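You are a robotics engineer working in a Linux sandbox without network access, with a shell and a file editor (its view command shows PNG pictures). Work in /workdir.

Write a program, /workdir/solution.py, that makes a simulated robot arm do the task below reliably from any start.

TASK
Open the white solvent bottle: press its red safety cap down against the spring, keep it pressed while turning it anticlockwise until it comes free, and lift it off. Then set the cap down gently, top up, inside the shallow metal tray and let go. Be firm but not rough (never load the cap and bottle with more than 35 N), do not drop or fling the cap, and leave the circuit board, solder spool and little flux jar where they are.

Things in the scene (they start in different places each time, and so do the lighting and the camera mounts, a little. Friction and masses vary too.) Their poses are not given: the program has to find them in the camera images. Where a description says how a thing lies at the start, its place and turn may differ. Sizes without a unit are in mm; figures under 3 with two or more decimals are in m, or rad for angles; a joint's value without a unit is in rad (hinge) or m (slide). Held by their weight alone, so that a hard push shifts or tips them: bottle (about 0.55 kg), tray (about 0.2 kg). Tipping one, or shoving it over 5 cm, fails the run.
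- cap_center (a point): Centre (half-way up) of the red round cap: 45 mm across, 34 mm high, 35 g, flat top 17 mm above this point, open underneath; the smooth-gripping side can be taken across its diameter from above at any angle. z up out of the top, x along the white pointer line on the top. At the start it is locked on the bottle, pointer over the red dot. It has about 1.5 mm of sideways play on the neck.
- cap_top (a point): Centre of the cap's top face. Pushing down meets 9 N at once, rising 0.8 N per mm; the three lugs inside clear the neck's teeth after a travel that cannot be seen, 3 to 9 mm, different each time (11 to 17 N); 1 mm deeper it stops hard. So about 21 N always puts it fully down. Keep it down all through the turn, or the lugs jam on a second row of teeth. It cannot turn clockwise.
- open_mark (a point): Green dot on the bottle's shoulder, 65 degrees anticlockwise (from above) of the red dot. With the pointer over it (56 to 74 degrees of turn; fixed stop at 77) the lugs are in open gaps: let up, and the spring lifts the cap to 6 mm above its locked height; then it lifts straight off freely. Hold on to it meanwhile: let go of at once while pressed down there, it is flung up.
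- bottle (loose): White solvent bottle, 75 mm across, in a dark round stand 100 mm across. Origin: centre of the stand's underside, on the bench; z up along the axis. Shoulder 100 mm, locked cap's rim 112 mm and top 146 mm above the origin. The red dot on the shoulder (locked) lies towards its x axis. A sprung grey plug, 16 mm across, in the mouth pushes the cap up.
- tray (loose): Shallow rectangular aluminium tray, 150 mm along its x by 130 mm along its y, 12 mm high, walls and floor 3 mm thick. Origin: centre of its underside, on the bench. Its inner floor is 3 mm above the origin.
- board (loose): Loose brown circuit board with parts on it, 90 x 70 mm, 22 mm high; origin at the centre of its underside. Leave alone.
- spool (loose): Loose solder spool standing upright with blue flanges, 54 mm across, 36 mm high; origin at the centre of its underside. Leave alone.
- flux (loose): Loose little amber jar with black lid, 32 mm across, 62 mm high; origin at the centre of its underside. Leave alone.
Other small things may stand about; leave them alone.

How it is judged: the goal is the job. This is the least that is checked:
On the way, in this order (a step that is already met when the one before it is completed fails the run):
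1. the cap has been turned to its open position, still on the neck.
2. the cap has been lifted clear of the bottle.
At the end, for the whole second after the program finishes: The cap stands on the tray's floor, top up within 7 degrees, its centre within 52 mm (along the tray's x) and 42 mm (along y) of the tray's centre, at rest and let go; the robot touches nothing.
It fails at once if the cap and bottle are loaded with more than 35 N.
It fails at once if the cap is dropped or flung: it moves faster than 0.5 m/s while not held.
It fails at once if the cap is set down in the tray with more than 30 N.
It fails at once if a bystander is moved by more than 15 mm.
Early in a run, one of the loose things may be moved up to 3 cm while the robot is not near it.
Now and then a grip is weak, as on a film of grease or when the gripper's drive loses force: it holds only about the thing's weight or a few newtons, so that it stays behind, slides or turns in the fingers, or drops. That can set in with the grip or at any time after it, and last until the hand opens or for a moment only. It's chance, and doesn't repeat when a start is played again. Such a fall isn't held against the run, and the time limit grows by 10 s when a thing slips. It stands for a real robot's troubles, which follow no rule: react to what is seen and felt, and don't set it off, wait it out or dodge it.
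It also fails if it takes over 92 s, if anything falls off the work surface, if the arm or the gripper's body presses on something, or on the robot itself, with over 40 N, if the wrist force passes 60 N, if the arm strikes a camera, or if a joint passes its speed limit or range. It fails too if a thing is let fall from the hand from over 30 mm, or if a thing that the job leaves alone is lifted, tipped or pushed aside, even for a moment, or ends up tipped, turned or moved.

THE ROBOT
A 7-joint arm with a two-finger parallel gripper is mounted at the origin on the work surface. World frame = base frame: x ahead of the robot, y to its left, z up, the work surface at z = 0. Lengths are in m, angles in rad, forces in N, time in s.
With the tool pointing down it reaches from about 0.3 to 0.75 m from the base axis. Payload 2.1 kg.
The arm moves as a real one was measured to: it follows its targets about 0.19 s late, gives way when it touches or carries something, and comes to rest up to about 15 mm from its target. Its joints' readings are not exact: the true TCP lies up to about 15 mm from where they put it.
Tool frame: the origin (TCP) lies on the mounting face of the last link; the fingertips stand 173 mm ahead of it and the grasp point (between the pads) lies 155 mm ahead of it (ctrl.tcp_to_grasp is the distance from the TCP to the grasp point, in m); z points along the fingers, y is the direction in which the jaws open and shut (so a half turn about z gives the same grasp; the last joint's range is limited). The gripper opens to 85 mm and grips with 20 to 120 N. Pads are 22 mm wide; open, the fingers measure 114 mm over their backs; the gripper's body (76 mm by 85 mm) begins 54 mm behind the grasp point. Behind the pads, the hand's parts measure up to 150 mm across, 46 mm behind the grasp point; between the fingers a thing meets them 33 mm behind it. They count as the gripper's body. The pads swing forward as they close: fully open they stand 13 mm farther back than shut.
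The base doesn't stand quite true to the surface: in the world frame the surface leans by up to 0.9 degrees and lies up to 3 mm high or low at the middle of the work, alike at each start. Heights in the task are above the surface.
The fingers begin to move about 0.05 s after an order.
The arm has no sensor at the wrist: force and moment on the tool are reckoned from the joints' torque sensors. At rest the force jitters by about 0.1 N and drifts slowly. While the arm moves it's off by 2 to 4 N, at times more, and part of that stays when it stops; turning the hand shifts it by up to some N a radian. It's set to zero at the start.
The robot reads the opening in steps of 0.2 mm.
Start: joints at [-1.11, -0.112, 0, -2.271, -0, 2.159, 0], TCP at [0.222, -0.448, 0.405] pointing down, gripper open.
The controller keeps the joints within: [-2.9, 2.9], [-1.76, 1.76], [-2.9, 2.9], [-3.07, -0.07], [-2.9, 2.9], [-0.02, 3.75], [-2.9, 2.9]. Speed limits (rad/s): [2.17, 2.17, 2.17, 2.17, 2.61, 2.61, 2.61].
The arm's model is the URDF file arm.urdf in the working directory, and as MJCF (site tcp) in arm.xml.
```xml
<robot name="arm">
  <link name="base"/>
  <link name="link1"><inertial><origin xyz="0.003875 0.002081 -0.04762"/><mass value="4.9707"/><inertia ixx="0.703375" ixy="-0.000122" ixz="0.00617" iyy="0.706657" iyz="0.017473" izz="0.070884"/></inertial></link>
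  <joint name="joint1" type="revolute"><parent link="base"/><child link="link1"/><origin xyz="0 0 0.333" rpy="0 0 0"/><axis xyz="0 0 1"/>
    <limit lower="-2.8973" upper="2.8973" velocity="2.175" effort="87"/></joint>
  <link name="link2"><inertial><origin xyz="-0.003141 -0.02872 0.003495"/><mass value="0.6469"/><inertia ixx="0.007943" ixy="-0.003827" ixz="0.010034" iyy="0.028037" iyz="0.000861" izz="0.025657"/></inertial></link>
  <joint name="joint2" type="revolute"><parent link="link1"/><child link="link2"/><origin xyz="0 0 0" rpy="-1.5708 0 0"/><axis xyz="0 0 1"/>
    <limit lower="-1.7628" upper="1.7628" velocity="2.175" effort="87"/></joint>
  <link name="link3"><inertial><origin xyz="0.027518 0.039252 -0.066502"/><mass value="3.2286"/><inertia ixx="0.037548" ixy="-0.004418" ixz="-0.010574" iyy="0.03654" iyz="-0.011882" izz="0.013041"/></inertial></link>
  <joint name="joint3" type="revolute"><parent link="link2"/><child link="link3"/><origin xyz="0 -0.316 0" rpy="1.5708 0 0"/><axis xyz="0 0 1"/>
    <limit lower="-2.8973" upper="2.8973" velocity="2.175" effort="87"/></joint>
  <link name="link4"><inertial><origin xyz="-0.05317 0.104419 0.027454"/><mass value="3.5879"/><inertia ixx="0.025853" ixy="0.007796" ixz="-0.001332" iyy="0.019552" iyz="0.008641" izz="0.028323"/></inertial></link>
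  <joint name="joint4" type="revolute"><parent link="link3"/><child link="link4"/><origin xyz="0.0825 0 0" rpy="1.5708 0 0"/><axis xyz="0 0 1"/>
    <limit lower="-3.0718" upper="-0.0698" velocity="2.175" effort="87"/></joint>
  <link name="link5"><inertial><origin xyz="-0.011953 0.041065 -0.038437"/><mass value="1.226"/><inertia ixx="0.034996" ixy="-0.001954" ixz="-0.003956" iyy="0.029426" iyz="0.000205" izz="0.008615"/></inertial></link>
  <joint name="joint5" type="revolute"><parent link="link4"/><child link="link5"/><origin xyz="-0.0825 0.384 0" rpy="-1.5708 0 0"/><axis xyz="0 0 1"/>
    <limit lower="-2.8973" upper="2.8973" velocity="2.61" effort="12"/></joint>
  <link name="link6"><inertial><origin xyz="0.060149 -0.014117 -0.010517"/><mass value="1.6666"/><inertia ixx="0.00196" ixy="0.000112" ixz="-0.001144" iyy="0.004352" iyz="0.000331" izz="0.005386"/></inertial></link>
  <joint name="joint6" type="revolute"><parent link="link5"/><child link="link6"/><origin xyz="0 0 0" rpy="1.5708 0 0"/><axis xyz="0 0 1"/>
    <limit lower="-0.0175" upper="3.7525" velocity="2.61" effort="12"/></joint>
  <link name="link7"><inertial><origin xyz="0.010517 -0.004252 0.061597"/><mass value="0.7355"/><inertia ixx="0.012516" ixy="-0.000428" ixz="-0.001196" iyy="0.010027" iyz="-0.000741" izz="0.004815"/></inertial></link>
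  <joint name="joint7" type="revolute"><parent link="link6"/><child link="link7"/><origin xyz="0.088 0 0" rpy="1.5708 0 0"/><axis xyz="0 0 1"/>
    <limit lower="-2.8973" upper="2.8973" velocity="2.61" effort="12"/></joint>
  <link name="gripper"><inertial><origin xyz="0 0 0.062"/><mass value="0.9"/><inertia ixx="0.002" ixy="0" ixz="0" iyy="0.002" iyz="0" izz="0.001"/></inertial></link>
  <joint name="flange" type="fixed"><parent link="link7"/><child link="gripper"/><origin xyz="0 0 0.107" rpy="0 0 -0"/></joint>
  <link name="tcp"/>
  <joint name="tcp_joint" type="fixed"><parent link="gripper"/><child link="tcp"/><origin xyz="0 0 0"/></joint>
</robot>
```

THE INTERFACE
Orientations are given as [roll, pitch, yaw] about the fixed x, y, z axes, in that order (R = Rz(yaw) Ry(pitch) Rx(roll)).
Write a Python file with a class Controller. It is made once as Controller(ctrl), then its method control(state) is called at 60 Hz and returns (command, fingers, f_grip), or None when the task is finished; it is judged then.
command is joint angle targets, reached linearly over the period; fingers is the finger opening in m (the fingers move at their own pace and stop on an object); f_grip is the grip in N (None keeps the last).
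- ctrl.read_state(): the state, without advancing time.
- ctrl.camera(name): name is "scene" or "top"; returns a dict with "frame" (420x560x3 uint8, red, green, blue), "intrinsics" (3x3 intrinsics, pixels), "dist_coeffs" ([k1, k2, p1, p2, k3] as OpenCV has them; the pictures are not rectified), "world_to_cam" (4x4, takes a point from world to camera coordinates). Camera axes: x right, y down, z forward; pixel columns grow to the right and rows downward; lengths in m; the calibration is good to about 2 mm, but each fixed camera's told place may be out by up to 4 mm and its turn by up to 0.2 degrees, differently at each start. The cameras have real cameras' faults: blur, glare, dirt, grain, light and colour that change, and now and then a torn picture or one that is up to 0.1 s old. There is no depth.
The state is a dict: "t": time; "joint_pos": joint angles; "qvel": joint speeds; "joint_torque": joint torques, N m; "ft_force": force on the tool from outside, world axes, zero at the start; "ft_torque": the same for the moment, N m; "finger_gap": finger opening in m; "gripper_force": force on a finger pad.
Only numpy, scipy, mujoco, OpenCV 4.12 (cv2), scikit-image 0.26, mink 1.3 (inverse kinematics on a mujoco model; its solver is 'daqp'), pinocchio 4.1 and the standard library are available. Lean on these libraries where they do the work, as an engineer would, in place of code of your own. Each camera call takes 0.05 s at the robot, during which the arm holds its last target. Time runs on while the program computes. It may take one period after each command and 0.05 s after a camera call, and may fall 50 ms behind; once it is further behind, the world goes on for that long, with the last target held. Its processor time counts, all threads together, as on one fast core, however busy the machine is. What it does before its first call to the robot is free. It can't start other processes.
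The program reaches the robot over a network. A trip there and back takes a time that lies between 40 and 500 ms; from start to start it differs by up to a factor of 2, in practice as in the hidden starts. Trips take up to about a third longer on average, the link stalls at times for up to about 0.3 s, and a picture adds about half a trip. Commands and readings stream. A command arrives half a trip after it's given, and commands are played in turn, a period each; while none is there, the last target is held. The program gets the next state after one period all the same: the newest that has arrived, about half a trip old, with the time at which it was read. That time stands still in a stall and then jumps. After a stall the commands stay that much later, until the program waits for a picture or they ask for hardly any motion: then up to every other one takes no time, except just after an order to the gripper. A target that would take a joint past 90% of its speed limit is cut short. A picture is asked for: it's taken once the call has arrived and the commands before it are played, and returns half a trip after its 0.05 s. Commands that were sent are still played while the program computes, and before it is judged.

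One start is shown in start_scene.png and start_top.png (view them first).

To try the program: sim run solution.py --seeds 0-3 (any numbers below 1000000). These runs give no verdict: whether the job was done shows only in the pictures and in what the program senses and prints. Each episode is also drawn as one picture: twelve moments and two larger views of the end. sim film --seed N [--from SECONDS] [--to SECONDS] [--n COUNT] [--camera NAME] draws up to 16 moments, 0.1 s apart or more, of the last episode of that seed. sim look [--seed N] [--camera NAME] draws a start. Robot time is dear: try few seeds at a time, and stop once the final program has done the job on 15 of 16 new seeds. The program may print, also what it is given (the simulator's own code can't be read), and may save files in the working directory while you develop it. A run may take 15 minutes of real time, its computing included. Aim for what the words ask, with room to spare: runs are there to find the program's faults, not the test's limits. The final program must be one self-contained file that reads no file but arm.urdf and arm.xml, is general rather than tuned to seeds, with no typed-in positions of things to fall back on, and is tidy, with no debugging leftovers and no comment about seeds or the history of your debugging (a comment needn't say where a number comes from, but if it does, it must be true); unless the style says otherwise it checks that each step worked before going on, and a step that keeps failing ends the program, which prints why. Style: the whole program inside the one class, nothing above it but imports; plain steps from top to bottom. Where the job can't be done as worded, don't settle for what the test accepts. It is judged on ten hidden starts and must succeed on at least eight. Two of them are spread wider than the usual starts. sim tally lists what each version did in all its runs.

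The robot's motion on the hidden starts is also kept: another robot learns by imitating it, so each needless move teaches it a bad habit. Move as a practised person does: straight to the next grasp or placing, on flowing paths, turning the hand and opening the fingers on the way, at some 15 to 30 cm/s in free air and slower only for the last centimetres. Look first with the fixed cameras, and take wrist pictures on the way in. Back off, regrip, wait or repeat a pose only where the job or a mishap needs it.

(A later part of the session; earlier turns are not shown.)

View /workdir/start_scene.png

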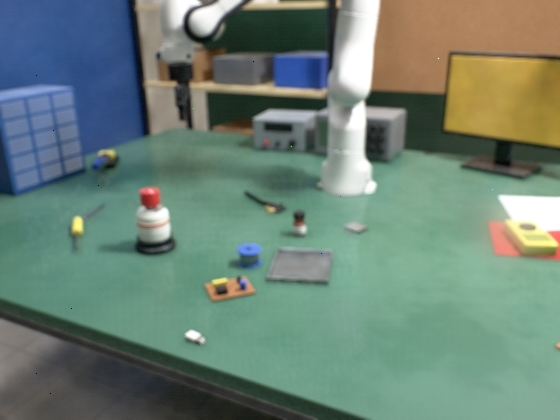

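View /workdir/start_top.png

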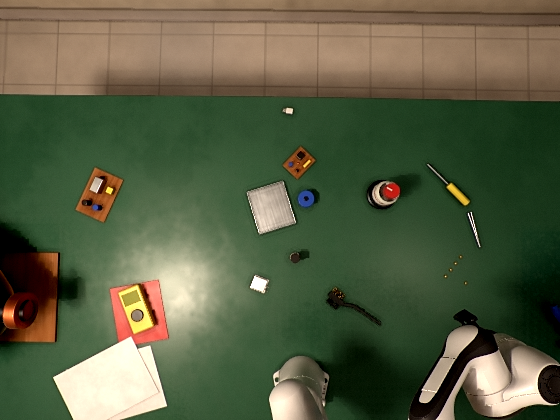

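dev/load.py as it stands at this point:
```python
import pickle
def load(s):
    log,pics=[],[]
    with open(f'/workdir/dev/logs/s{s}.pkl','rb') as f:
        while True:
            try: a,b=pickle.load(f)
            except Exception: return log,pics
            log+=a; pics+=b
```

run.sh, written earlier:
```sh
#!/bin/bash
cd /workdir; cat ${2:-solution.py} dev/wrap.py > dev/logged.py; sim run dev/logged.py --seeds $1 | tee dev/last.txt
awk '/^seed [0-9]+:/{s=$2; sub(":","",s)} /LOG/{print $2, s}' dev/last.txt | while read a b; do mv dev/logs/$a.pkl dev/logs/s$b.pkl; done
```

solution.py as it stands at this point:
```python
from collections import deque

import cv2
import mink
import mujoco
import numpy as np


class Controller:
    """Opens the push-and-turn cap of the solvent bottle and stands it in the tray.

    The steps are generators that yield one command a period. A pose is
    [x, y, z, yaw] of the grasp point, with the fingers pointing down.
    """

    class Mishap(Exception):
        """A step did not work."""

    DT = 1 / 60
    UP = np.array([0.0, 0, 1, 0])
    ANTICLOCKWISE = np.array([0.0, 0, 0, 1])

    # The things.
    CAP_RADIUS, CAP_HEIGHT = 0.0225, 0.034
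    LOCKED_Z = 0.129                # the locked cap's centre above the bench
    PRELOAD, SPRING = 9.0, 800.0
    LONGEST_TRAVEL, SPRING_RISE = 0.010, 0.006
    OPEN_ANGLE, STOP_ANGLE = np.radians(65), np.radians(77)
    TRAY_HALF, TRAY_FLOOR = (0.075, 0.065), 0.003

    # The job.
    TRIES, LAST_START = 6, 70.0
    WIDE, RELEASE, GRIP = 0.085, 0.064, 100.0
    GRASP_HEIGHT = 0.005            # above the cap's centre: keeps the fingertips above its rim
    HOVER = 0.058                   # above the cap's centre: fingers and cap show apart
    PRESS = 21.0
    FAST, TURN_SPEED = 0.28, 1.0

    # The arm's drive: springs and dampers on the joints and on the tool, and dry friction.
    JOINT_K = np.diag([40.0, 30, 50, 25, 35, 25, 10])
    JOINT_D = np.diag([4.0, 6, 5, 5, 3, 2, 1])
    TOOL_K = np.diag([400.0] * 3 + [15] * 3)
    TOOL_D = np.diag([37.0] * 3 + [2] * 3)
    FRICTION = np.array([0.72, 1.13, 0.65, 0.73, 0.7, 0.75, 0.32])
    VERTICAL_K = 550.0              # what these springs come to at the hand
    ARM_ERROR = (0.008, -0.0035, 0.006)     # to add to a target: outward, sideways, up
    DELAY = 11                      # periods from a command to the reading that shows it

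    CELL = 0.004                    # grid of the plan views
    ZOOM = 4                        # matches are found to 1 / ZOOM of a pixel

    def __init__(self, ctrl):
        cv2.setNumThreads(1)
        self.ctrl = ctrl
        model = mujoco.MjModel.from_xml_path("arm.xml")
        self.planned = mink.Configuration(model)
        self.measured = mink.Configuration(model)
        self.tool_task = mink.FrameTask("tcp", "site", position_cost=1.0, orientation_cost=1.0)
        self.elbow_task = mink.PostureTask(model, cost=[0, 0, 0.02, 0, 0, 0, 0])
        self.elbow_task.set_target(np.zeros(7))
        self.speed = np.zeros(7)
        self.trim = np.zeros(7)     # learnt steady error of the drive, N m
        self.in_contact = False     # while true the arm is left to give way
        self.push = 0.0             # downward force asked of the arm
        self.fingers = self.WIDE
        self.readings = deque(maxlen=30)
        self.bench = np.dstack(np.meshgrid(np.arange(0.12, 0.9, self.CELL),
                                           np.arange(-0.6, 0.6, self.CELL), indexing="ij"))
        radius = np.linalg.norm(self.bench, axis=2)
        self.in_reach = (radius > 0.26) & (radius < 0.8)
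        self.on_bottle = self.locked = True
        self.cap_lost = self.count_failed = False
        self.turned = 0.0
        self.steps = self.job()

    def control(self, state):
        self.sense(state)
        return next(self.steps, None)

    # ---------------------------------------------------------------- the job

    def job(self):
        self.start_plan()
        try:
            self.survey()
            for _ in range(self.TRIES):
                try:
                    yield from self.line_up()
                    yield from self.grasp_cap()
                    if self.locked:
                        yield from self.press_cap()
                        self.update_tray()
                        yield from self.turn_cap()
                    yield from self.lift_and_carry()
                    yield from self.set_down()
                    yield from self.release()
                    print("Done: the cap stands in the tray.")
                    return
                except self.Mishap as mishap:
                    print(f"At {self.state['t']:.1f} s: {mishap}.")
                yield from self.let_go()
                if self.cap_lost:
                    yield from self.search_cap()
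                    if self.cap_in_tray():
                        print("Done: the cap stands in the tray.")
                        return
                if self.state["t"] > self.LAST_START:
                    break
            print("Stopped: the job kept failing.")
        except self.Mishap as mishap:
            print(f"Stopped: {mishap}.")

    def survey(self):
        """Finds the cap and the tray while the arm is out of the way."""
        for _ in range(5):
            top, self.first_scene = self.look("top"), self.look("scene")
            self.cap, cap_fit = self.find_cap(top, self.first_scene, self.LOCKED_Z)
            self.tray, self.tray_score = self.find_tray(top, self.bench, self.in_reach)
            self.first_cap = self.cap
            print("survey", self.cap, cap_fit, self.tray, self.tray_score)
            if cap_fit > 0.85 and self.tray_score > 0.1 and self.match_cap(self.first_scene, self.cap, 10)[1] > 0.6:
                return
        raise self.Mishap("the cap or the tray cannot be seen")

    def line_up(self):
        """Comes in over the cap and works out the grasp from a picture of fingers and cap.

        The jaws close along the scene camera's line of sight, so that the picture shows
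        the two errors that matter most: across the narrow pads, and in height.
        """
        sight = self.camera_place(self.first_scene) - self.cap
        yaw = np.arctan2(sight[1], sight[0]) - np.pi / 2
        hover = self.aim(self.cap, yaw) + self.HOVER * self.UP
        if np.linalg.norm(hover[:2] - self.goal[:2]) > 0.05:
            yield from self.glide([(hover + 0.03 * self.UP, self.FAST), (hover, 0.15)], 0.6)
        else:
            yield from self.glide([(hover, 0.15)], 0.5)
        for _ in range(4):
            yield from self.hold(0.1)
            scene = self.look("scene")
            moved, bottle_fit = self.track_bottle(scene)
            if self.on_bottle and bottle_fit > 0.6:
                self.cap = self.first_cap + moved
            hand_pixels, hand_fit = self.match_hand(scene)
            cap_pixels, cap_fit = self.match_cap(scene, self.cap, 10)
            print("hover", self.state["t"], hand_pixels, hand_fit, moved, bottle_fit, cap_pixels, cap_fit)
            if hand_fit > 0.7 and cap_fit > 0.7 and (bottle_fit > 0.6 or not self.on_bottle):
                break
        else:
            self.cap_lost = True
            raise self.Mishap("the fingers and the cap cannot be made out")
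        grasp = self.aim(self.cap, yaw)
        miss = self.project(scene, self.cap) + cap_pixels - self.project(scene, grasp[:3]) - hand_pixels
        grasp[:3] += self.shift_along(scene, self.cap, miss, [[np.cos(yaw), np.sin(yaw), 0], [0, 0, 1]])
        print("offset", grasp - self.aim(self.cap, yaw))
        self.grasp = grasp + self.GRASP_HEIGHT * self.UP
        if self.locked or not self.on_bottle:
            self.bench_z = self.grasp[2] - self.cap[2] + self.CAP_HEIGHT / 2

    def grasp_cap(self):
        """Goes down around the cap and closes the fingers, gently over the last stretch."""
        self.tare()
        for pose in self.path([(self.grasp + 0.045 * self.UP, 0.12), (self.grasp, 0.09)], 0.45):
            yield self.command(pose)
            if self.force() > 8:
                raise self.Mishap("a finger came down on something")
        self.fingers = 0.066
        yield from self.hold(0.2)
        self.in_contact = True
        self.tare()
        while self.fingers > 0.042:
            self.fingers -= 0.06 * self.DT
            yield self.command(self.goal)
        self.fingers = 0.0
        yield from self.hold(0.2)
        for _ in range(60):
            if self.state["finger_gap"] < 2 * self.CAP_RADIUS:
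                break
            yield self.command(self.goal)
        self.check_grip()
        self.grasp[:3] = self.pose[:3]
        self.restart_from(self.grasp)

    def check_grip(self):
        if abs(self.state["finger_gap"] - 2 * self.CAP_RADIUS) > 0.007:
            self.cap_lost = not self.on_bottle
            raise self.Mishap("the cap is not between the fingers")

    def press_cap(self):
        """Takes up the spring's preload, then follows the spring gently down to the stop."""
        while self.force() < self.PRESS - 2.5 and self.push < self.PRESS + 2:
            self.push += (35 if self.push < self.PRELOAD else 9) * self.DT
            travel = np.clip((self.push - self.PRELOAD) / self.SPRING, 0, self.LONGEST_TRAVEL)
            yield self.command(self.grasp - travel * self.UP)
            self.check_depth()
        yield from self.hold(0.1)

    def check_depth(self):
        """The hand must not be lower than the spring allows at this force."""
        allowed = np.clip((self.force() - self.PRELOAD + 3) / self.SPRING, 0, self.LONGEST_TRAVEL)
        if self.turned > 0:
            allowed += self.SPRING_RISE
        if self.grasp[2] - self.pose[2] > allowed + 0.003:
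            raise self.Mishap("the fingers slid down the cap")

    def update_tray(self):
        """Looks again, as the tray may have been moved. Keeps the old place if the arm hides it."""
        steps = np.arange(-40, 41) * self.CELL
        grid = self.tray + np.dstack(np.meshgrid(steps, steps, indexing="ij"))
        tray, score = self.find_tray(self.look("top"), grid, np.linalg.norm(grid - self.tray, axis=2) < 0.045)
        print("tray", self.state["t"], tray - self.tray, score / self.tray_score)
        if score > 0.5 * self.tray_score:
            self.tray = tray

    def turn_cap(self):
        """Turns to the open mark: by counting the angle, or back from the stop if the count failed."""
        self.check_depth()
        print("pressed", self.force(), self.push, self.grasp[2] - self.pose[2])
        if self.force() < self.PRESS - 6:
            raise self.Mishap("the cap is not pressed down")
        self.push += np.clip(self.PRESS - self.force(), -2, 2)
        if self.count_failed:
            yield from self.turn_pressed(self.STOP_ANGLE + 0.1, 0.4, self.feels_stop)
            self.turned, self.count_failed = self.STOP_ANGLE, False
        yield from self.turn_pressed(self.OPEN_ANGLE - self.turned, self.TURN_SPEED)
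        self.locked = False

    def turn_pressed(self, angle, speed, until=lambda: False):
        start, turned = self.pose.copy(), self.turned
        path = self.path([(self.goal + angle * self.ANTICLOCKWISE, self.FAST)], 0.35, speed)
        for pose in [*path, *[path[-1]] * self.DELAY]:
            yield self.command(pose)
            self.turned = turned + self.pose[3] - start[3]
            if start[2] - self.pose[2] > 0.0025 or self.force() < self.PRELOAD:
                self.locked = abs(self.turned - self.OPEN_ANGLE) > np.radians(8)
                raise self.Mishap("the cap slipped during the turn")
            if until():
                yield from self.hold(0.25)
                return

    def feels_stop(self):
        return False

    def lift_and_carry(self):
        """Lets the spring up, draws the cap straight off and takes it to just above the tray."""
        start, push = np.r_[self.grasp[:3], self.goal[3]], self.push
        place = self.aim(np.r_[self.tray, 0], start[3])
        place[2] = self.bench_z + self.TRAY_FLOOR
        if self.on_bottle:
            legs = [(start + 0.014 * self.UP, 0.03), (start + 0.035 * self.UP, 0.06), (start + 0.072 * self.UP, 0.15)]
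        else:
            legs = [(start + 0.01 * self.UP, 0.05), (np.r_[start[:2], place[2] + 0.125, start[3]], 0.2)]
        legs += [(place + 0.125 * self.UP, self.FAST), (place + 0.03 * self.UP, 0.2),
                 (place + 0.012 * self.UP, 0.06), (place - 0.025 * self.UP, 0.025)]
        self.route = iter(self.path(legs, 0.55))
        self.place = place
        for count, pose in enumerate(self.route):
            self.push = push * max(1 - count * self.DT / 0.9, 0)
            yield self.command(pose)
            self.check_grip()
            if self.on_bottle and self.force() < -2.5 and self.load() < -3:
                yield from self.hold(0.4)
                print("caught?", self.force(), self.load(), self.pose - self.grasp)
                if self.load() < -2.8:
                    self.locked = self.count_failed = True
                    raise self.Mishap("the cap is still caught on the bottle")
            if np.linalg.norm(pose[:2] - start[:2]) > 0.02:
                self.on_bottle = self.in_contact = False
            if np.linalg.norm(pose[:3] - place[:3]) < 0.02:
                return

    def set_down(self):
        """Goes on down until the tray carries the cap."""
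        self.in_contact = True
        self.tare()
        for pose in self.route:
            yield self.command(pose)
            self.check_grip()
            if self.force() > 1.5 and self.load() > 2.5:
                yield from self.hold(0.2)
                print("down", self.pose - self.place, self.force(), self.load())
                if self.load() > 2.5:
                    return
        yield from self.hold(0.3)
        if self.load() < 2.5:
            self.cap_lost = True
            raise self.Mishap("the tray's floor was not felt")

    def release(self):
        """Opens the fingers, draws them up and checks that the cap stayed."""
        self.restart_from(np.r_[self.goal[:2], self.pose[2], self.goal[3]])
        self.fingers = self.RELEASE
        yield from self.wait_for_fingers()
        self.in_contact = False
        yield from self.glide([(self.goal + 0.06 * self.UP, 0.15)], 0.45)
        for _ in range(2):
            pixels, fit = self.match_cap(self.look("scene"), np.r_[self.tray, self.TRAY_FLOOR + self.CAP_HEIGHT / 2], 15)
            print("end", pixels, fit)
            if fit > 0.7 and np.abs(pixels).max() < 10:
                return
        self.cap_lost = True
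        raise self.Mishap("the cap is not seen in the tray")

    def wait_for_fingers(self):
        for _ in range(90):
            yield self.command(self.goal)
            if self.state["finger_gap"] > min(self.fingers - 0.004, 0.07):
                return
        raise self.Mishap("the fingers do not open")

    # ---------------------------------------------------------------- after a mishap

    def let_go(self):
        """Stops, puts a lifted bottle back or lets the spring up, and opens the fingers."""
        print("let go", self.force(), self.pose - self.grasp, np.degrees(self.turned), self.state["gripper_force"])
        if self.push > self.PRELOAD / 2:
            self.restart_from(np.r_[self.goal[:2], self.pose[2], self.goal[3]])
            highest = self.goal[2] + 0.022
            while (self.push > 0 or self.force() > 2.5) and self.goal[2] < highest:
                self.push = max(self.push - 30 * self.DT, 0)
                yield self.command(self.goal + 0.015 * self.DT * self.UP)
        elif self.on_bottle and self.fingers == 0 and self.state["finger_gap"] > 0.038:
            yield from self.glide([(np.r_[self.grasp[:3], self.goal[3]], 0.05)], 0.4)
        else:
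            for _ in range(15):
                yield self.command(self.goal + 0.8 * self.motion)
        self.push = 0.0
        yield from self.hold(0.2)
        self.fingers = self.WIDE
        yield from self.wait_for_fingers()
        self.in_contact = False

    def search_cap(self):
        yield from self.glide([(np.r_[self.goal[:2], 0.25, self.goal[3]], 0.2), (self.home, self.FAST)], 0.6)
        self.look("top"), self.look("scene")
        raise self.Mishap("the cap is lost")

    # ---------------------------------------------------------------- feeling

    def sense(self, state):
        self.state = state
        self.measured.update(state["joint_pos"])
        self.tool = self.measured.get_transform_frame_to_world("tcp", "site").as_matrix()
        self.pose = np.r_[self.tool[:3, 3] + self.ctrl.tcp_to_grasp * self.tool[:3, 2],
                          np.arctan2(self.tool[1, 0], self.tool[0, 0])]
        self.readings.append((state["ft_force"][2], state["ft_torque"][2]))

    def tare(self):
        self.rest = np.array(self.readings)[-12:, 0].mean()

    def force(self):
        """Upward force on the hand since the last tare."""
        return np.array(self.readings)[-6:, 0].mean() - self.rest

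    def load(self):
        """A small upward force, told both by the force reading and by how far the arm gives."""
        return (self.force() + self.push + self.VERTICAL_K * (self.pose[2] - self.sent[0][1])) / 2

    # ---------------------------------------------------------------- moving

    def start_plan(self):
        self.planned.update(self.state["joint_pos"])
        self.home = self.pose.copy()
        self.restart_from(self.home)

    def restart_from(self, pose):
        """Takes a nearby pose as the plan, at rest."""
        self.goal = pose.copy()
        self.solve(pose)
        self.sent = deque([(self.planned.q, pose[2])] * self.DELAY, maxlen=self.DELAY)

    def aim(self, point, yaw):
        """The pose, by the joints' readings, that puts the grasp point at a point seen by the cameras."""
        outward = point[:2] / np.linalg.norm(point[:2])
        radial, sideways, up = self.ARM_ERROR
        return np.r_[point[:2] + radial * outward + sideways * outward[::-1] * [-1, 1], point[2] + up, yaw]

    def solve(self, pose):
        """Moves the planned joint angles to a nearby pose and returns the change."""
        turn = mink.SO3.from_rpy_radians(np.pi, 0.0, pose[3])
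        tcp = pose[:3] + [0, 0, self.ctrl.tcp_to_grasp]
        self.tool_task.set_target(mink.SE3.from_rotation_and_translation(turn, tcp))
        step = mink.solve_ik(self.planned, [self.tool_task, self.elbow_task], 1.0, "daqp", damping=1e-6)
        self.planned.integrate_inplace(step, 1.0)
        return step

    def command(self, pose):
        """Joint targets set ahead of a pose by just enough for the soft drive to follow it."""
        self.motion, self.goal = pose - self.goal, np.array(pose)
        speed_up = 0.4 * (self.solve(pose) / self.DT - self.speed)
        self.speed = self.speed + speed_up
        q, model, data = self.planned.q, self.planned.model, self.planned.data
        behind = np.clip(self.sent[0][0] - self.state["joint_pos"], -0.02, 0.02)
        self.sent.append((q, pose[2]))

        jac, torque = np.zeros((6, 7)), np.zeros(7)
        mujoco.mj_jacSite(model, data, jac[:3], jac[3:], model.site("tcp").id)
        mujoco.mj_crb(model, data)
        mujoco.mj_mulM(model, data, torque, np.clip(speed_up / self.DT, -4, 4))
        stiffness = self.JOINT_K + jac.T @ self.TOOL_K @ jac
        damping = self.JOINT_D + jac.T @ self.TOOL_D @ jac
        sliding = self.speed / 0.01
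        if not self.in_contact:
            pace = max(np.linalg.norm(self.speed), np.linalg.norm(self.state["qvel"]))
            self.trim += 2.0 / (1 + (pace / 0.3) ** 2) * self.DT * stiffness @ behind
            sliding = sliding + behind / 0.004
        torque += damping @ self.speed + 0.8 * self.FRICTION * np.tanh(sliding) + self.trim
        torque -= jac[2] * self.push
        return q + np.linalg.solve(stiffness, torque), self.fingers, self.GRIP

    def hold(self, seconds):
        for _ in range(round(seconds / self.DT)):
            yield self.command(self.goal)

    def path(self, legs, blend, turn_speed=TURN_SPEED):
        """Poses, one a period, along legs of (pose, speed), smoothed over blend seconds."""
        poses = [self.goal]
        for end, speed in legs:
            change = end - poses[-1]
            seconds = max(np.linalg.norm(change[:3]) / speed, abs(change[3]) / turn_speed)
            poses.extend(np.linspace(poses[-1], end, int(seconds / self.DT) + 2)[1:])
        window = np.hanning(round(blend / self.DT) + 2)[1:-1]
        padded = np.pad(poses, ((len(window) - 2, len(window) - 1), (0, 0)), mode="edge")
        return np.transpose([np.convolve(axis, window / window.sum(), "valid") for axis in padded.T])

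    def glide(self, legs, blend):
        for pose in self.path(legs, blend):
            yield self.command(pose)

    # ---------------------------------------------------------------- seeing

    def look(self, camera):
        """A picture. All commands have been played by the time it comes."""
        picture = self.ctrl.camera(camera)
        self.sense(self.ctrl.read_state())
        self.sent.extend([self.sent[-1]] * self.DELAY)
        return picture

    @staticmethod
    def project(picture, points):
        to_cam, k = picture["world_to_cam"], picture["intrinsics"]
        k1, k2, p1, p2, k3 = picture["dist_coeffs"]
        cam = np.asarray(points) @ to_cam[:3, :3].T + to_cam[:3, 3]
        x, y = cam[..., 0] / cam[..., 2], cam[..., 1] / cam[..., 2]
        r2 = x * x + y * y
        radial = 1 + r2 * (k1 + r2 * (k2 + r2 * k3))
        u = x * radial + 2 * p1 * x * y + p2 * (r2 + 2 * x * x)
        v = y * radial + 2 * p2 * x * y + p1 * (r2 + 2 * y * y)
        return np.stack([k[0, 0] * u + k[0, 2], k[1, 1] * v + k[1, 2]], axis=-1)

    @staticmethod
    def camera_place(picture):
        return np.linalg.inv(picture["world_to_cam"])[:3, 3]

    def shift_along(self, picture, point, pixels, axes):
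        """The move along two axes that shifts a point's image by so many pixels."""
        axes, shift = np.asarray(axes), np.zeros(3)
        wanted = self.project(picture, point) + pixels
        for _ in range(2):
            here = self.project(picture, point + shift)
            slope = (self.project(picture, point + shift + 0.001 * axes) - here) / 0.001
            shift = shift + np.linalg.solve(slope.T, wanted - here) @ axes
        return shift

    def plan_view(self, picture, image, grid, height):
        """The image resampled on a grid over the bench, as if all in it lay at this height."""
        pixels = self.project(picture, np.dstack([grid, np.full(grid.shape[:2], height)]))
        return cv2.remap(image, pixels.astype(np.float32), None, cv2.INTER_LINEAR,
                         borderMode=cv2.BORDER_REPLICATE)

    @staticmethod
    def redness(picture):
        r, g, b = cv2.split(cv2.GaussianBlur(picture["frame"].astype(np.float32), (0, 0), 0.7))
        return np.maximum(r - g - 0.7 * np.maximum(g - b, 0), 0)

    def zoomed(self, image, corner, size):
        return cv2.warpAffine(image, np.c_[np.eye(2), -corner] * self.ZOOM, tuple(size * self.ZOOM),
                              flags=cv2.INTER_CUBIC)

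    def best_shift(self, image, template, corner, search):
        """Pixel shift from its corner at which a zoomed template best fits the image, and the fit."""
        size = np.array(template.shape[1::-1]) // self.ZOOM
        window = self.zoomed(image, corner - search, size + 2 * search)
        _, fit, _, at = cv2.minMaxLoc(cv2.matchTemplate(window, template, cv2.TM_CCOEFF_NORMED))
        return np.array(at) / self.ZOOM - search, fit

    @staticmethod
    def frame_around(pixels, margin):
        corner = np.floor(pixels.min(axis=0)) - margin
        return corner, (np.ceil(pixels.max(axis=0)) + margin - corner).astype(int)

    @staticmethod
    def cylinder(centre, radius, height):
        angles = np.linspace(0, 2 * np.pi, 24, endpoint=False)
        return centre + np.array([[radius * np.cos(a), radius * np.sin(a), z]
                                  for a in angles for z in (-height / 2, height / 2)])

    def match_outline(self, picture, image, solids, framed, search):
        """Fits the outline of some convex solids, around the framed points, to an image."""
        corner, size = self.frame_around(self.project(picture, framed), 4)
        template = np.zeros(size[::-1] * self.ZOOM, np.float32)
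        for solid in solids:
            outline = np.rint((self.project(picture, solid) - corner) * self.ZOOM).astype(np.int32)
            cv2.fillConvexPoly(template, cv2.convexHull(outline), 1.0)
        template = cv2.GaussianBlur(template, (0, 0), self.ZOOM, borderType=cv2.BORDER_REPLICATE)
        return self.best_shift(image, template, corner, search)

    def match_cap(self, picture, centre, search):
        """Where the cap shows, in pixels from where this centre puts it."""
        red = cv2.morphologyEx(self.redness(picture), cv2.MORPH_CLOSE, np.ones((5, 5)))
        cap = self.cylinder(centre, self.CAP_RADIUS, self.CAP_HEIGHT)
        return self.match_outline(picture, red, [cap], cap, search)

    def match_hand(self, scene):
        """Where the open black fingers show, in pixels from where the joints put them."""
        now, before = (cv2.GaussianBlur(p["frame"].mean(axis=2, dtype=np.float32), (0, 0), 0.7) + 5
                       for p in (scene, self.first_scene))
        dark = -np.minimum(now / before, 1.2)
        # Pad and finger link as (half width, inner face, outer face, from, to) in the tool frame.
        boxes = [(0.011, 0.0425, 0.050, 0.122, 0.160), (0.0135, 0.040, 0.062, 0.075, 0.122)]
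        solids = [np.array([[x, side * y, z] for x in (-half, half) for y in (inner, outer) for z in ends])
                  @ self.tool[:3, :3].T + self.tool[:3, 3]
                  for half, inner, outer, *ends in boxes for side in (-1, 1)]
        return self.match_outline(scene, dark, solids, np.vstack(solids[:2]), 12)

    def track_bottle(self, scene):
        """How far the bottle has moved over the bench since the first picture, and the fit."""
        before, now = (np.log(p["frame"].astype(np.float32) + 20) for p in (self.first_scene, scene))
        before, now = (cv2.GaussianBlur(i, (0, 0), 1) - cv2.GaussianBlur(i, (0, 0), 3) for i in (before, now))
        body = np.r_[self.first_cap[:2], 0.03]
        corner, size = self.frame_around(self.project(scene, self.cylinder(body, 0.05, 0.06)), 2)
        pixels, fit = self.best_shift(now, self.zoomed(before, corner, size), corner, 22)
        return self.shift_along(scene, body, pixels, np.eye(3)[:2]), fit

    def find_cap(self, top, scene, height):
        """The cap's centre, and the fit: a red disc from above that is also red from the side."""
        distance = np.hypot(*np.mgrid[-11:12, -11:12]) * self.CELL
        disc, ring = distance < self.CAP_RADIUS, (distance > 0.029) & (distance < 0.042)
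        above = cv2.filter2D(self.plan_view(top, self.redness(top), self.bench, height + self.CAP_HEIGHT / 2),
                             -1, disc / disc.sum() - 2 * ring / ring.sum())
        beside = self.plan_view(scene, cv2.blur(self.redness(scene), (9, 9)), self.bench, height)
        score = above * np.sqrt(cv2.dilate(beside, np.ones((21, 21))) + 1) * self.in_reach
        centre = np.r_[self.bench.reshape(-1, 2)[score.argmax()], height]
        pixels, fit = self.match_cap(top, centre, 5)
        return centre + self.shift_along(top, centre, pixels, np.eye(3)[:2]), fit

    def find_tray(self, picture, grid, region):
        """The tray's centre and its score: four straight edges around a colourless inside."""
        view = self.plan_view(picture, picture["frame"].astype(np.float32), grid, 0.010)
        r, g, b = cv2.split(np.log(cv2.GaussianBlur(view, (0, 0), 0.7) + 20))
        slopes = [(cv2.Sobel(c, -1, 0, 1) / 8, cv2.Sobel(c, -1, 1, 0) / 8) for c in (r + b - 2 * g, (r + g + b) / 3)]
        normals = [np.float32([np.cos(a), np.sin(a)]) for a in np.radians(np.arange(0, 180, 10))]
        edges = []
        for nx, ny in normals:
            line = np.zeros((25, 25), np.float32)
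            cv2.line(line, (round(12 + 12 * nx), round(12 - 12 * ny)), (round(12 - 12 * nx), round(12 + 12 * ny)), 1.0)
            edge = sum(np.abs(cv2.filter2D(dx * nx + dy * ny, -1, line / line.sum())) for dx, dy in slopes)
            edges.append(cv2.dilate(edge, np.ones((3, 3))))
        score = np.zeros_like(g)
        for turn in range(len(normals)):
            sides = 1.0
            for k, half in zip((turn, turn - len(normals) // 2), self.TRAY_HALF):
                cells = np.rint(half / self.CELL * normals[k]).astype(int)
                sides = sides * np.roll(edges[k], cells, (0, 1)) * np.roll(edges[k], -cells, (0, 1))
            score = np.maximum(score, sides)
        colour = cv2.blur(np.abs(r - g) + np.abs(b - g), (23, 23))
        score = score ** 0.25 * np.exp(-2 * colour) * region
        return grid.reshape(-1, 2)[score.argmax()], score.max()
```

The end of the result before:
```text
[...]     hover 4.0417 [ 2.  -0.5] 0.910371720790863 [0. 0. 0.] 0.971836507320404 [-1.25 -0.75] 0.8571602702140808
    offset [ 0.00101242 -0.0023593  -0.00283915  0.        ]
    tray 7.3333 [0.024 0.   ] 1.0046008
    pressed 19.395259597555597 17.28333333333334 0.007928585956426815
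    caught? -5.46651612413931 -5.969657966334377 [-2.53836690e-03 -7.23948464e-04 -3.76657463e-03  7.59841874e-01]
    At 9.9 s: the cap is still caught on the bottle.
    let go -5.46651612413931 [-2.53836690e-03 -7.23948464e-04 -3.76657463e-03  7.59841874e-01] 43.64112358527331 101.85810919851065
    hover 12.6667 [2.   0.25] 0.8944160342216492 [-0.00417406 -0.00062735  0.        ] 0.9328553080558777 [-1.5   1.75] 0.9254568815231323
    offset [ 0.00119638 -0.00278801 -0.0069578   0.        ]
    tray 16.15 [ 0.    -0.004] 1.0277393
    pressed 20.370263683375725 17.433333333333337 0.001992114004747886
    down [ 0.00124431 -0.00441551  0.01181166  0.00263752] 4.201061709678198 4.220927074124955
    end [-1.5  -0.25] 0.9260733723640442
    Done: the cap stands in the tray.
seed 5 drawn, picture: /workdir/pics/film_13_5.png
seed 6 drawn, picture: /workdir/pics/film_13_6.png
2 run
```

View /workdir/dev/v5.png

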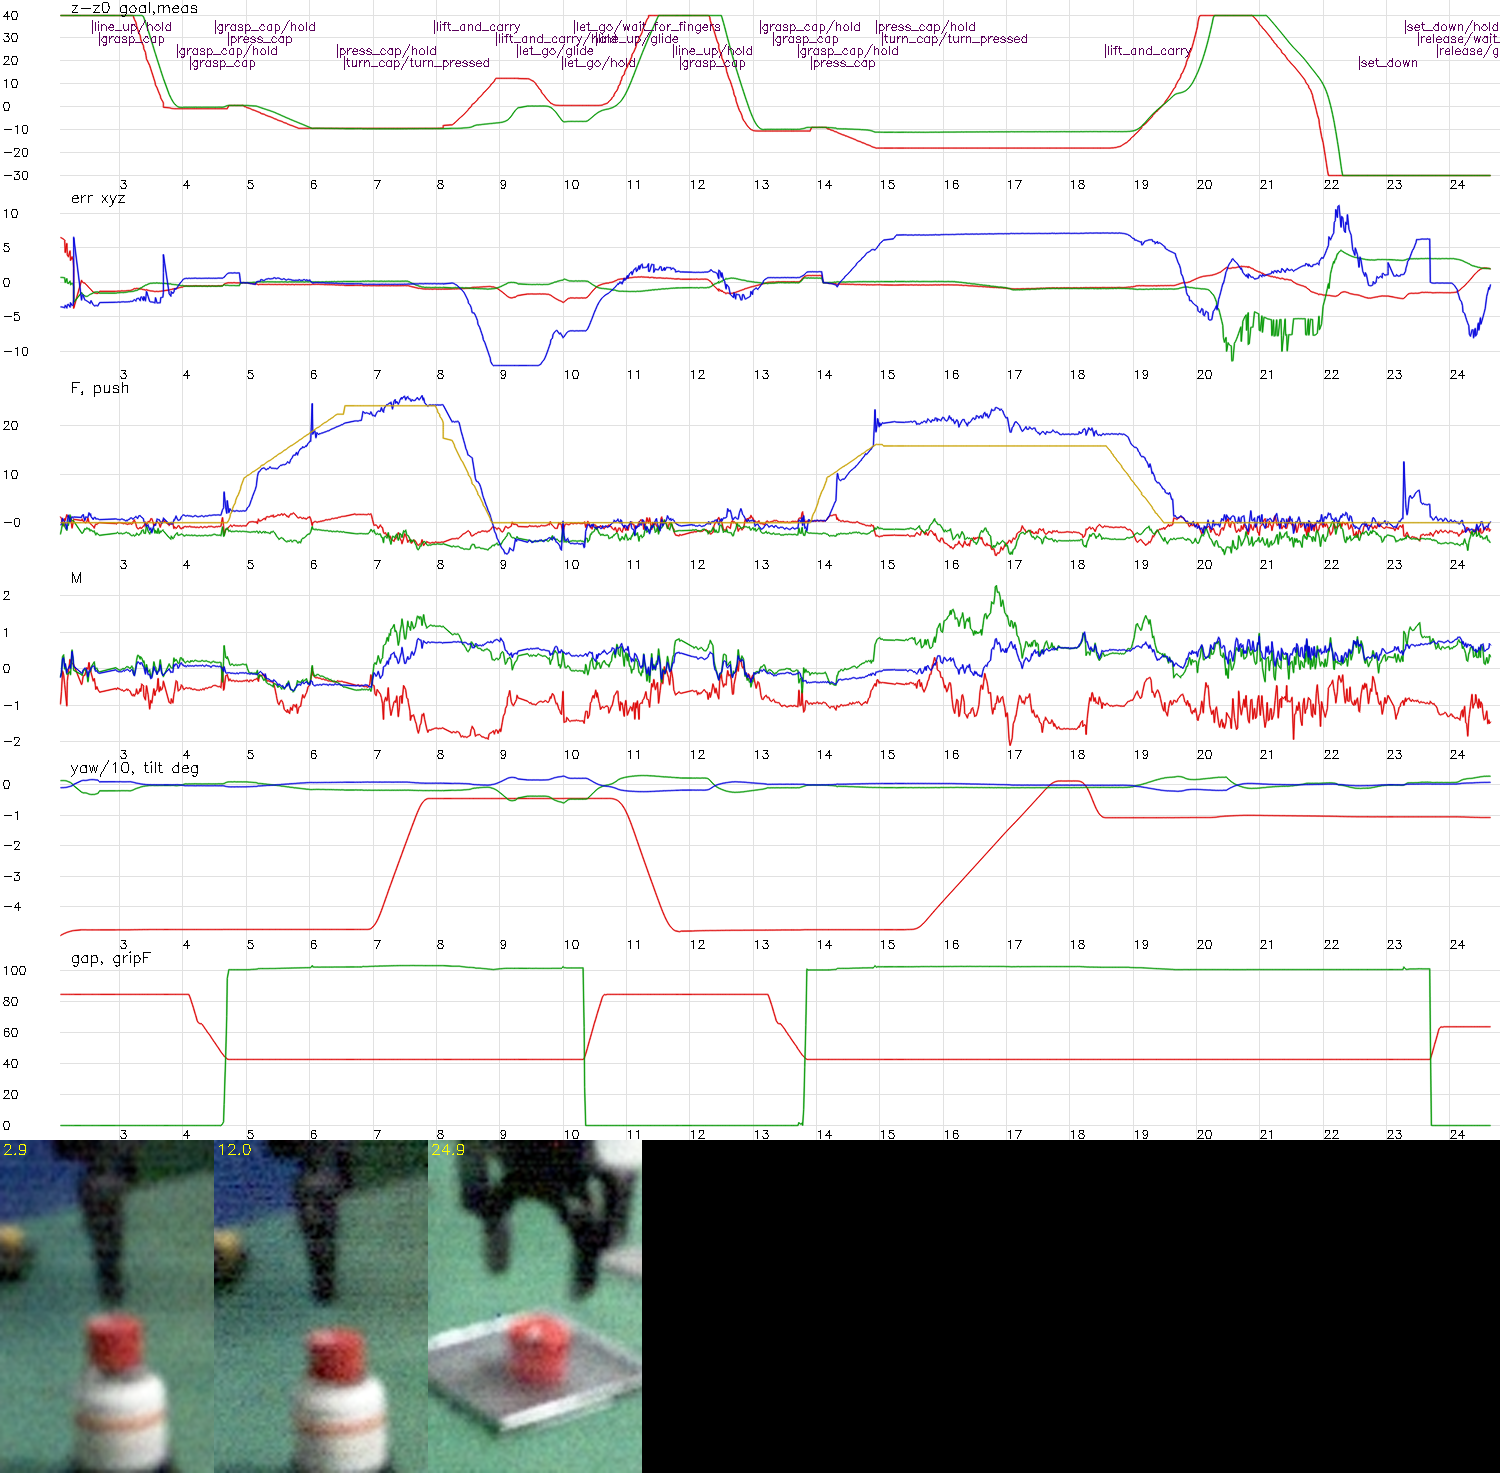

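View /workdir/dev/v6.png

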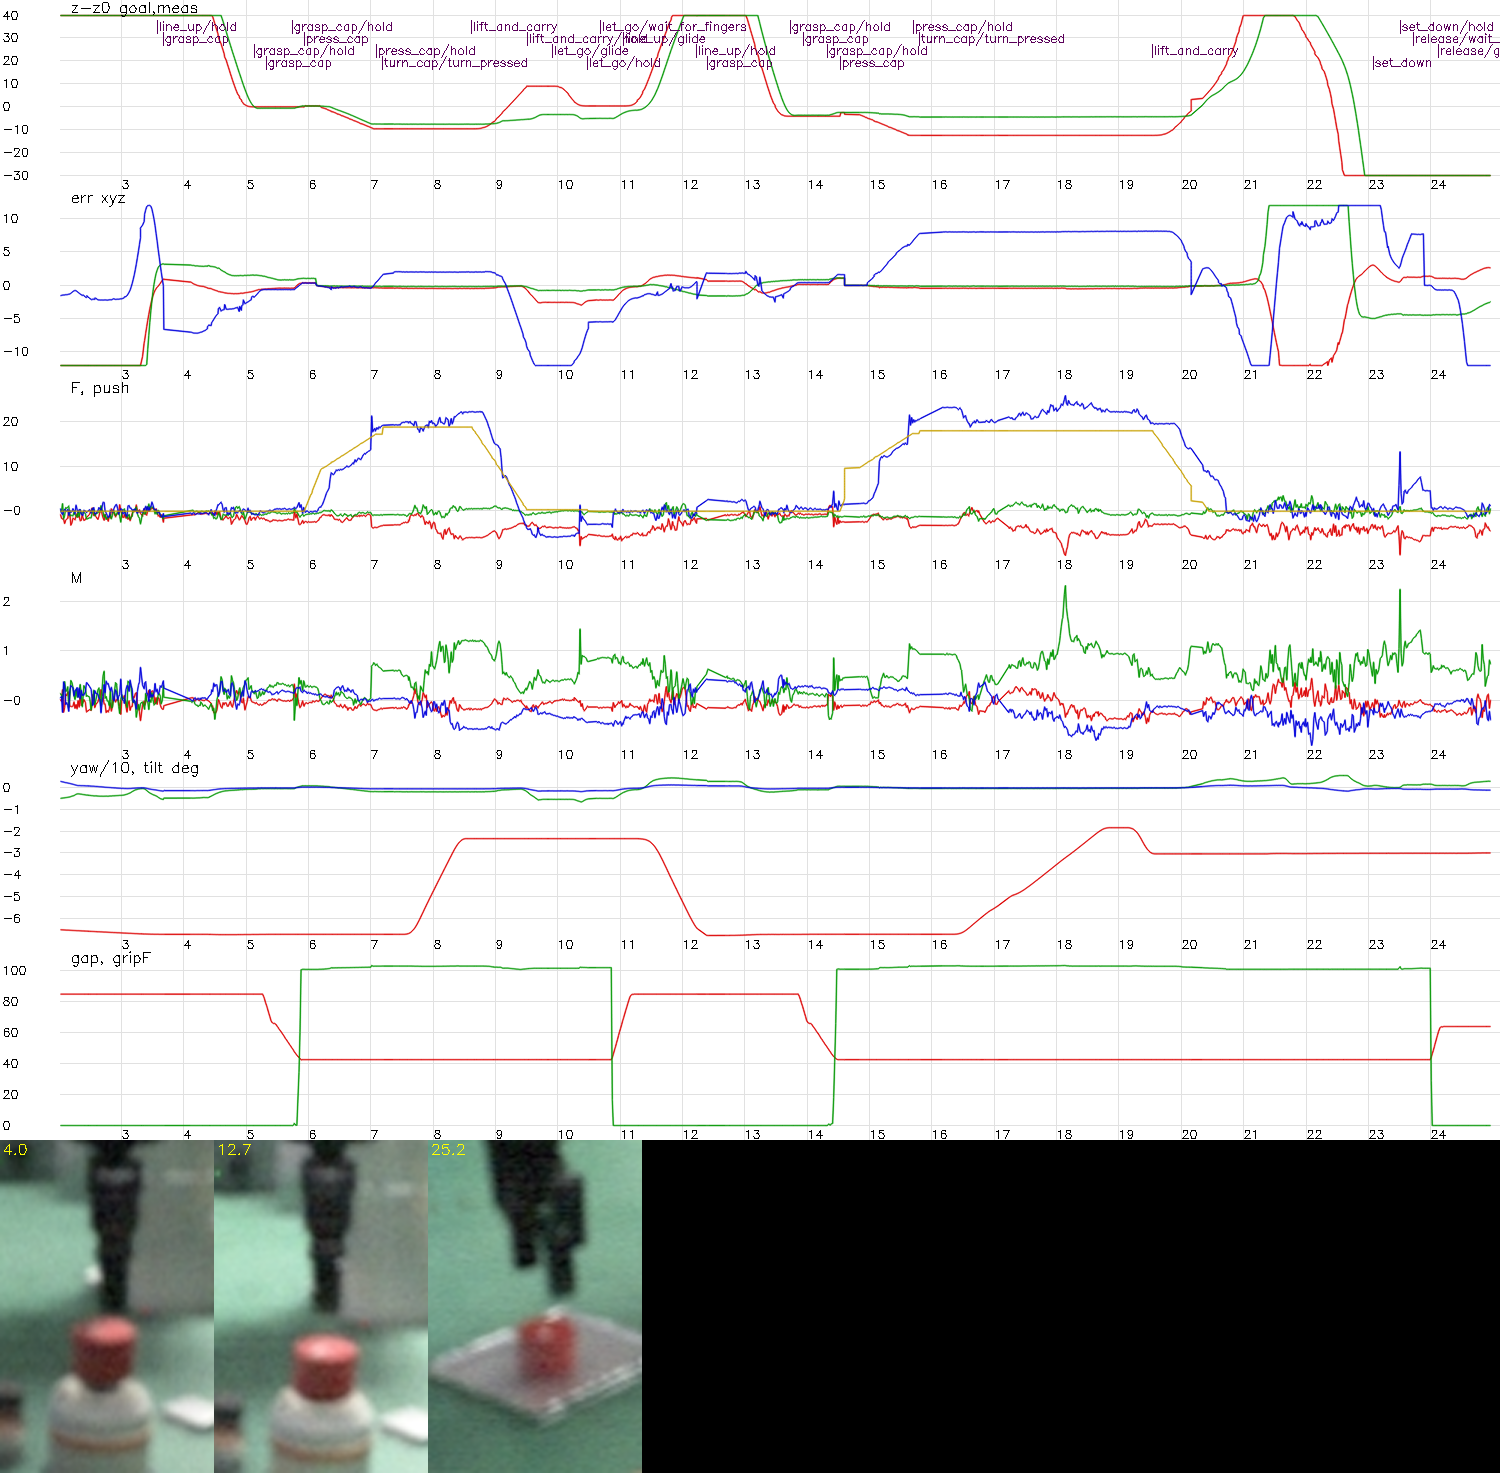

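```bash
cd /workdir; python - <<'E'
import sys,numpy as np
sys.path.insert(0,'dev'); from load import load
np.set_printoptions(precision=2,suppress=True)
for s in range(1,7):
    log,_=load(s); l=[l for l in log if l['fingers']==0][0]; print(l['pose'],l['trim'])
s=open('solution.py').read()
def rep(a,b):
    global s
    assert a in s,a
    s=s.replace(a,b)
rep('''            yield from self.turn_pressed(self.STOP_ANGLE + 0.1, 0.4, self.feels_stop)
''','''            yield from self.turn_pressed(np.radians(45), self.TURN_SPEED / 2)
''')
rep("speed, until=lambda: False):","speed):")
rep('''            if until():
                yield from self.hold(0.25)
                return

    def feels_stop(self):
        return False
''','')
rep("if self.locked or not self.on_bottle:","if self.turned == 0 or not self.on_bottle:")
rep('''        for _ in range(4):
            yield from self.hold(0.1)
            scene''','''        for _ in range(4):
            scene''')
rep('''                break
        else:
            self.cap_lost = True''','''                break
            yield from self.hold(0.1)
        else:
            self.cap_lost = True''')
rep('''            yield self.command(pose)
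            if self.force() > 8:''','''            if pose[2] < self.grasp[2] + 0.004:
                self.fingers = 0.066
            yield self.command(pose)
            if self.force() > 8:''')
rep('''        self.fingers = 0.066
        yield from self.hold(0.2)
        self.in_contact = True
        self.tare()
        while self.fingers > 0.042:
            self.fingers -= 0.06 * self.DT
            yield self.command(self.goal)
''','''        while self.fingers > 0.042:
            self.fingers -= 0.055 * self.DT
            self.in_contact = self.fingers < 0.05
            yield self.command(self.goal)
        self.tare()
''')
rep('''        yield from self.hold(0.2)
        for _ in range(60):''','''        yield from self.hold(0.15)
        for _ in range(60):''')
rep("        self.route = iter","        self.seated = np.r_[start[:2], self.pose[2], start[3]]\n        self.route = iter")
rep("[(np.r_[self.grasp[:3], self.goal[3]], 0.05)]","[(self.seated, 0.04)]")
rep("elif self.on_bottle and self.fingers == 0 and self.state[\"finger_gap\"] > 0.038:","elif self.count_failed:")
rep("self.readings.append((state[\"ft_force\"][2], state[\"ft_torque\"][2]))","self.readings.append(state[\"ft_force\"][2])")
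rep("np.array(self.readings)[-12:, 0].mean()","np.mean(self.readings)")
rep("np.array(self.readings)[-6:, 0].mean()","np.array(self.readings)[-6:].mean()")
rep("deque(maxlen=30)","deque(maxlen=12)")
rep("self.sent[0][1]","self.sent[-self.DELAY][1]")
rep("* self.DELAY, maxlen=self.DELAY)","* 2 * self.DELAY, maxlen=2 * self.DELAY)")
rep("[self.sent[-1]] * self.DELAY","[self.sent[-1]] * self.sent.maxlen")
rep('''        behind = np.clip(self.sent[0][0] - self.state["joint_pos"], -0.02, 0.02)
''','''        # The link's delay varies, so the arm is compared with the nearest of the recent plans.
        recent = np.array([plan for plan, _ in self.sent])[:self.DELAY + 3] - self.state["joint_pos"]
        behind = np.clip(recent[np.linalg.norm(recent, axis=1).argmin()], -0.02, 0.02)
''')
open('solution.py','w').write(s)
E
dev/run.sh 7-14 | grep -v -e drawn -e LOG
```

```text
[ 0.54 -0.29  0.14 -0.87] [-0.2  -1.94 -0.12  1.05 -0.08  0.26 -0.18]
[ 0.62  0.2   0.13 -1.17] [-0.09  0.12 -0.04 -0.46 -0.06  0.48 -0.15]
[ 0.41 -0.15  0.14 -1.  ] [-0.36 -1.73 -0.18  0.89 -0.06  0.24 -0.12]
[ 0.63  0.28  0.14 -1.24] [ 0.17 -2.22  0.15  1.13 -0.06  0.41 -0.16]
[ 0.56 -0.32  0.14 -0.83] [ 0.21 -2.08  0.2   1.09  0.04  0.27  0.09]
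[ 0.52  0.14  0.14 -1.17] [-0.21 -1.95 -0.22  0.98 -0.04  0.37 -0.14]
seed 7: ran (20.43 s, 0.09 s of it while the program computed)
  peaks (forces smoothed over 0.04 s; joint_speed as a share of its limit): {'wrist_N': 26.95, 'joint_speed': 0.4}
  printed:
    survey [ 0.53034268 -0.20371979  0.129     ] 0.963894248008728 [0.492 0.264] 0.46140313
    hover 2.8333 [6.75 0.  ] 0.8884519338607788 [0. 0. 0.] 0.9982665777206421 [ 2.75 -2.75] 0.9554505348205566
    offset [ 0.00014074 -0.00017663  0.00201401  0.        ]
    At 4.8 s: the fingers slid down the cap.
    let go 2.6030199770013245 [-0.00135499  0.00055987 -0.00303106 -0.00169772] 0.0 1.032613213174045
    hover 6.6583 [ 6.5 -1.5] 0.8965123891830444 [ 0.00051695 -0.00115094  0.        ] 0.9951682090759277 [ 2.75 -2.75] 0.9612943530082703
    offset [-3.10484485e-05  3.89653975e-05 -1.80471502e-03  0.00000000e+00]
    tray 10.2833 [-0.016 -0.008] 0.9564532
    pressed 19.184367266451932 22.833333333333286 0.00796978807421514
    down [-2.54850464e-04  4.28639916e-05 -4.58404729e-03  1.77068266e-03] 4.300216329753353 5.020674934574133
    end [ 2.5 -1.5] 0.9514148235321045
    Done: the cap stands in the tray.
seed 8: ran (16.32 s, 0.11 s of it while the program computed)
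  peaks (forces smoothed over 0.04 s; joint_speed as a share of its limit): {'wrist_N': 21.49, 'joint_speed': 0.4}
  printed:
    survey [0.442456   0.18618888 0.129     ] 0.9835811257362366 [ 0.552 -0.208] 0.5748869
    hover 3.8917 [1.5  2.25] 0.9364928603172302 [0. 0. 0.] 0.9920773506164551 [0.  0.5] 0.8983018398284912
    offset [ 0.00012509 -0.00034585  0.0007276   0.        ]
    tray 6.875 [0.016 0.008] 0.86410284
    pressed 20.794360305358413 17.28333333333334 0.005760737120583559
    down [-1.05598956e-05 -4.80267183e-04  5.72328214e-03 -1.12887922e-03] 1.8711481981268991 3.7825103959326247
    end [-0.25 -1.25] 0.9006495475769043
    Done: the cap stands in the tray.
seed 9: ran (15.13 s, 0.15 s of it while the program computed)
  peaks (forces smoothed over 0.04 s; joint_speed as a share of its limit): {'wrist_N': 24.57, 'joint_speed': 0.4}
  printed:
    survey [ 0.54620944 -0.11113699  0.129     ] 0.97630774974823 [0.664 0.088] 0.36954245
    hover 3.05 [5.25 2.25] 0.9347448348999023 [0. 0. 0.] 0.9961605072021484 [ 3.   -1.25] 0.8921427130699158
    offset [-0.00197222  0.00272009  0.00377626  0.        ]
    tray 6.4 [0.016 0.004] 1.008261
    pressed 19.050316643304956 20.733333333333306 0.010256473112106812
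    down [-0.00082071  0.00080473 -0.00056796 -0.00084162] 3.303557399899531 3.1116022816323206
    end [3.5 0. ] 0.9176293611526489
    Done: the cap stands in the tray.
seed 10: ran (17.86 s, 0.08 s of it while the program computed)
  peaks (forces smoothed over 0.04 s; joint_speed as a share of its limit): {'wrist_N': 25.86, 'joint_speed': 0.4}
  printed:
    survey [0.53591749 0.24304348 0.129     ] 0.9684256315231323 [ 0.496 -0.296] 0.48089194
    hover 4.1583 [4.5  2.25] 0.8982685804367065 [0. 0. 0.] 0.9866931438446045 [1.75 0.75] 0.8135420083999634
    offset [ 0.00097187 -0.00274224  0.00013081  0.        ]
    tray 7.8667 [ 0.004 -0.02 ] 1.088038
    pressed 20.53152272924771 19.983333333333313 0.006180163096821012
    down [-0.00118357 -0.00336087  0.00832462  0.00219533] 2.9985906997726035 4.261318285078372
    end [2. 0.] 0.9494608640670776
    Done: the cap stands in the tray.
seed 11: ran (15.83 s, 0.16 s of it while the program computed)
  peaks (forces smoothed over 0.04 s; joint_speed as a share of its limit): {'wrist_N': 23.21, 'joint_speed': 0.4}
  printed:
    survey [0.50076609 0.12876119 0.129     ] 0.9726895093917847 [ 0.604 -0.152] 0.281436
    hover 3.6583 [2.25 0.5 ] 0.9457617998123169 [0. 0. 0.] 0.9835749864578247 [-2.   -0.25] 0.8766493201255798
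    offset [ 0.0018843  -0.00399183 -0.00187736  0.        ]
    tray 7.1417 [0.    0.024] 0.83931774
    pressed 19.552580821241175 18.483333333333327 0.007644658796306131
    down [-0.00026032 -0.00084089  0.0044403   0.00033406] 3.966956433327582 4.248942548070007
    end [ 0. -2.] 0.9147460460662842
    Done: the cap stands in the tray.
seed 12: ran (16.11 s, 0.22 s of it while the program computed)
  peaks (forces smoothed over 0.04 s; joint_speed as a share of its limit): {'wrist_N': 22.42, 'joint_speed': 0.4}
  printed:
    survey [ 0.57200526 -0.13676121  0.129     ] 0.9656696319580078 [0.44  0.292] 0.4308472
    hover 3.15 [5.5 2. ] 0.9541376233100891 [0. 0. 0.] 0.9946659207344055 [ 0.   -1.25] 0.8423032760620117
    offset [ 0.002505   -0.00324309  0.00334994  0.        ]
    tray 6.3583 [-0.012  0.004] 1.0259188
    pressed 18.82591519971759 18.633333333333326 0.010401797115563521
    down [ 0.0011412  -0.00153425 -0.00639107  0.00126167] 5.768741707097505 4.800703146445674
    end [-1.  2.] 0.9262455105781555
    Done: the cap stands in the tray.
seed 13: ran (15.85 s, 0.12 s of it while the program computed)
  peaks (forces smoothed over 0.04 s; joint_speed as a share of its limit): {'wrist_N': 27.7, 'joint_speed': 0.4}
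  printed:
    survey [ 0.52474456 -0.07753286  0.129     ] 0.987827479839325 [0.604 0.108] 0.39744085
    hover 3.0917 [5.  1.5] 0.9347758293151855 [ 0.00026001 -0.00056007  0.        ] 0.9728826284408569 [ 2.75 -1.5 ] 0.916883111000061
    offset [-0.00165351  0.00252016  0.00303111  0.        ]
    tray 6.7583 [-0.004 -0.02 ] 1.0440451
    pressed 19.09534584782504 23.133333333333283 0.010783962958467508
    caught? -2.0220717357786877 -0.3972686863370618 [0.00324382 0.00465099 0.06070028 1.1362054 ]
    down [-0.0002333   0.00070387 -0.00111352 -0.000351  ] 6.278064834466935 5.020455286841455
    end [2.75 0.5 ] 0.9316839575767517
    Done: the cap stands in the tray.
seed 14: ran (16.52 s, 0.2 s of it while the program computed)
  peaks (forces smoothed over 0.04 s; joint_speed as a share of its limit): {'wrist_N': 23.54, 'joint_speed': 0.4}
  printed:
    survey [ 0.66484282 -0.1110385   0.129     ] 0.9678710103034973 [0.644 0.272] 0.4720681
    hover 3.4417 [5.5  2.25] 0.8831380009651184 [0. 0. 0.] 0.9193219542503357 [-1.5 -0.5] 0.9238600730895996
    offset [ 0.00402067 -0.00505432  0.00198228  0.        ]
    tray 6.6417 [ 0.02  -0.004] 1.0189087
    pressed 19.797220943874464 18.18333333333333 0.00507744347240896
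    caught? -0.012396931425759927 0.8412834459243974 [1.79003245e-03 3.09721303e-04 5.51173114e-02 1.14347051e+00]
    down [-2.94482603e-05 -2.00281352e-03 -3.77030332e-03  1.84761709e-03] 4.770216928952549 4.793499771371875
    end [0.5  0.25] 0.9310879707336426
    Done: the cap stands in the tray.
8 run
```

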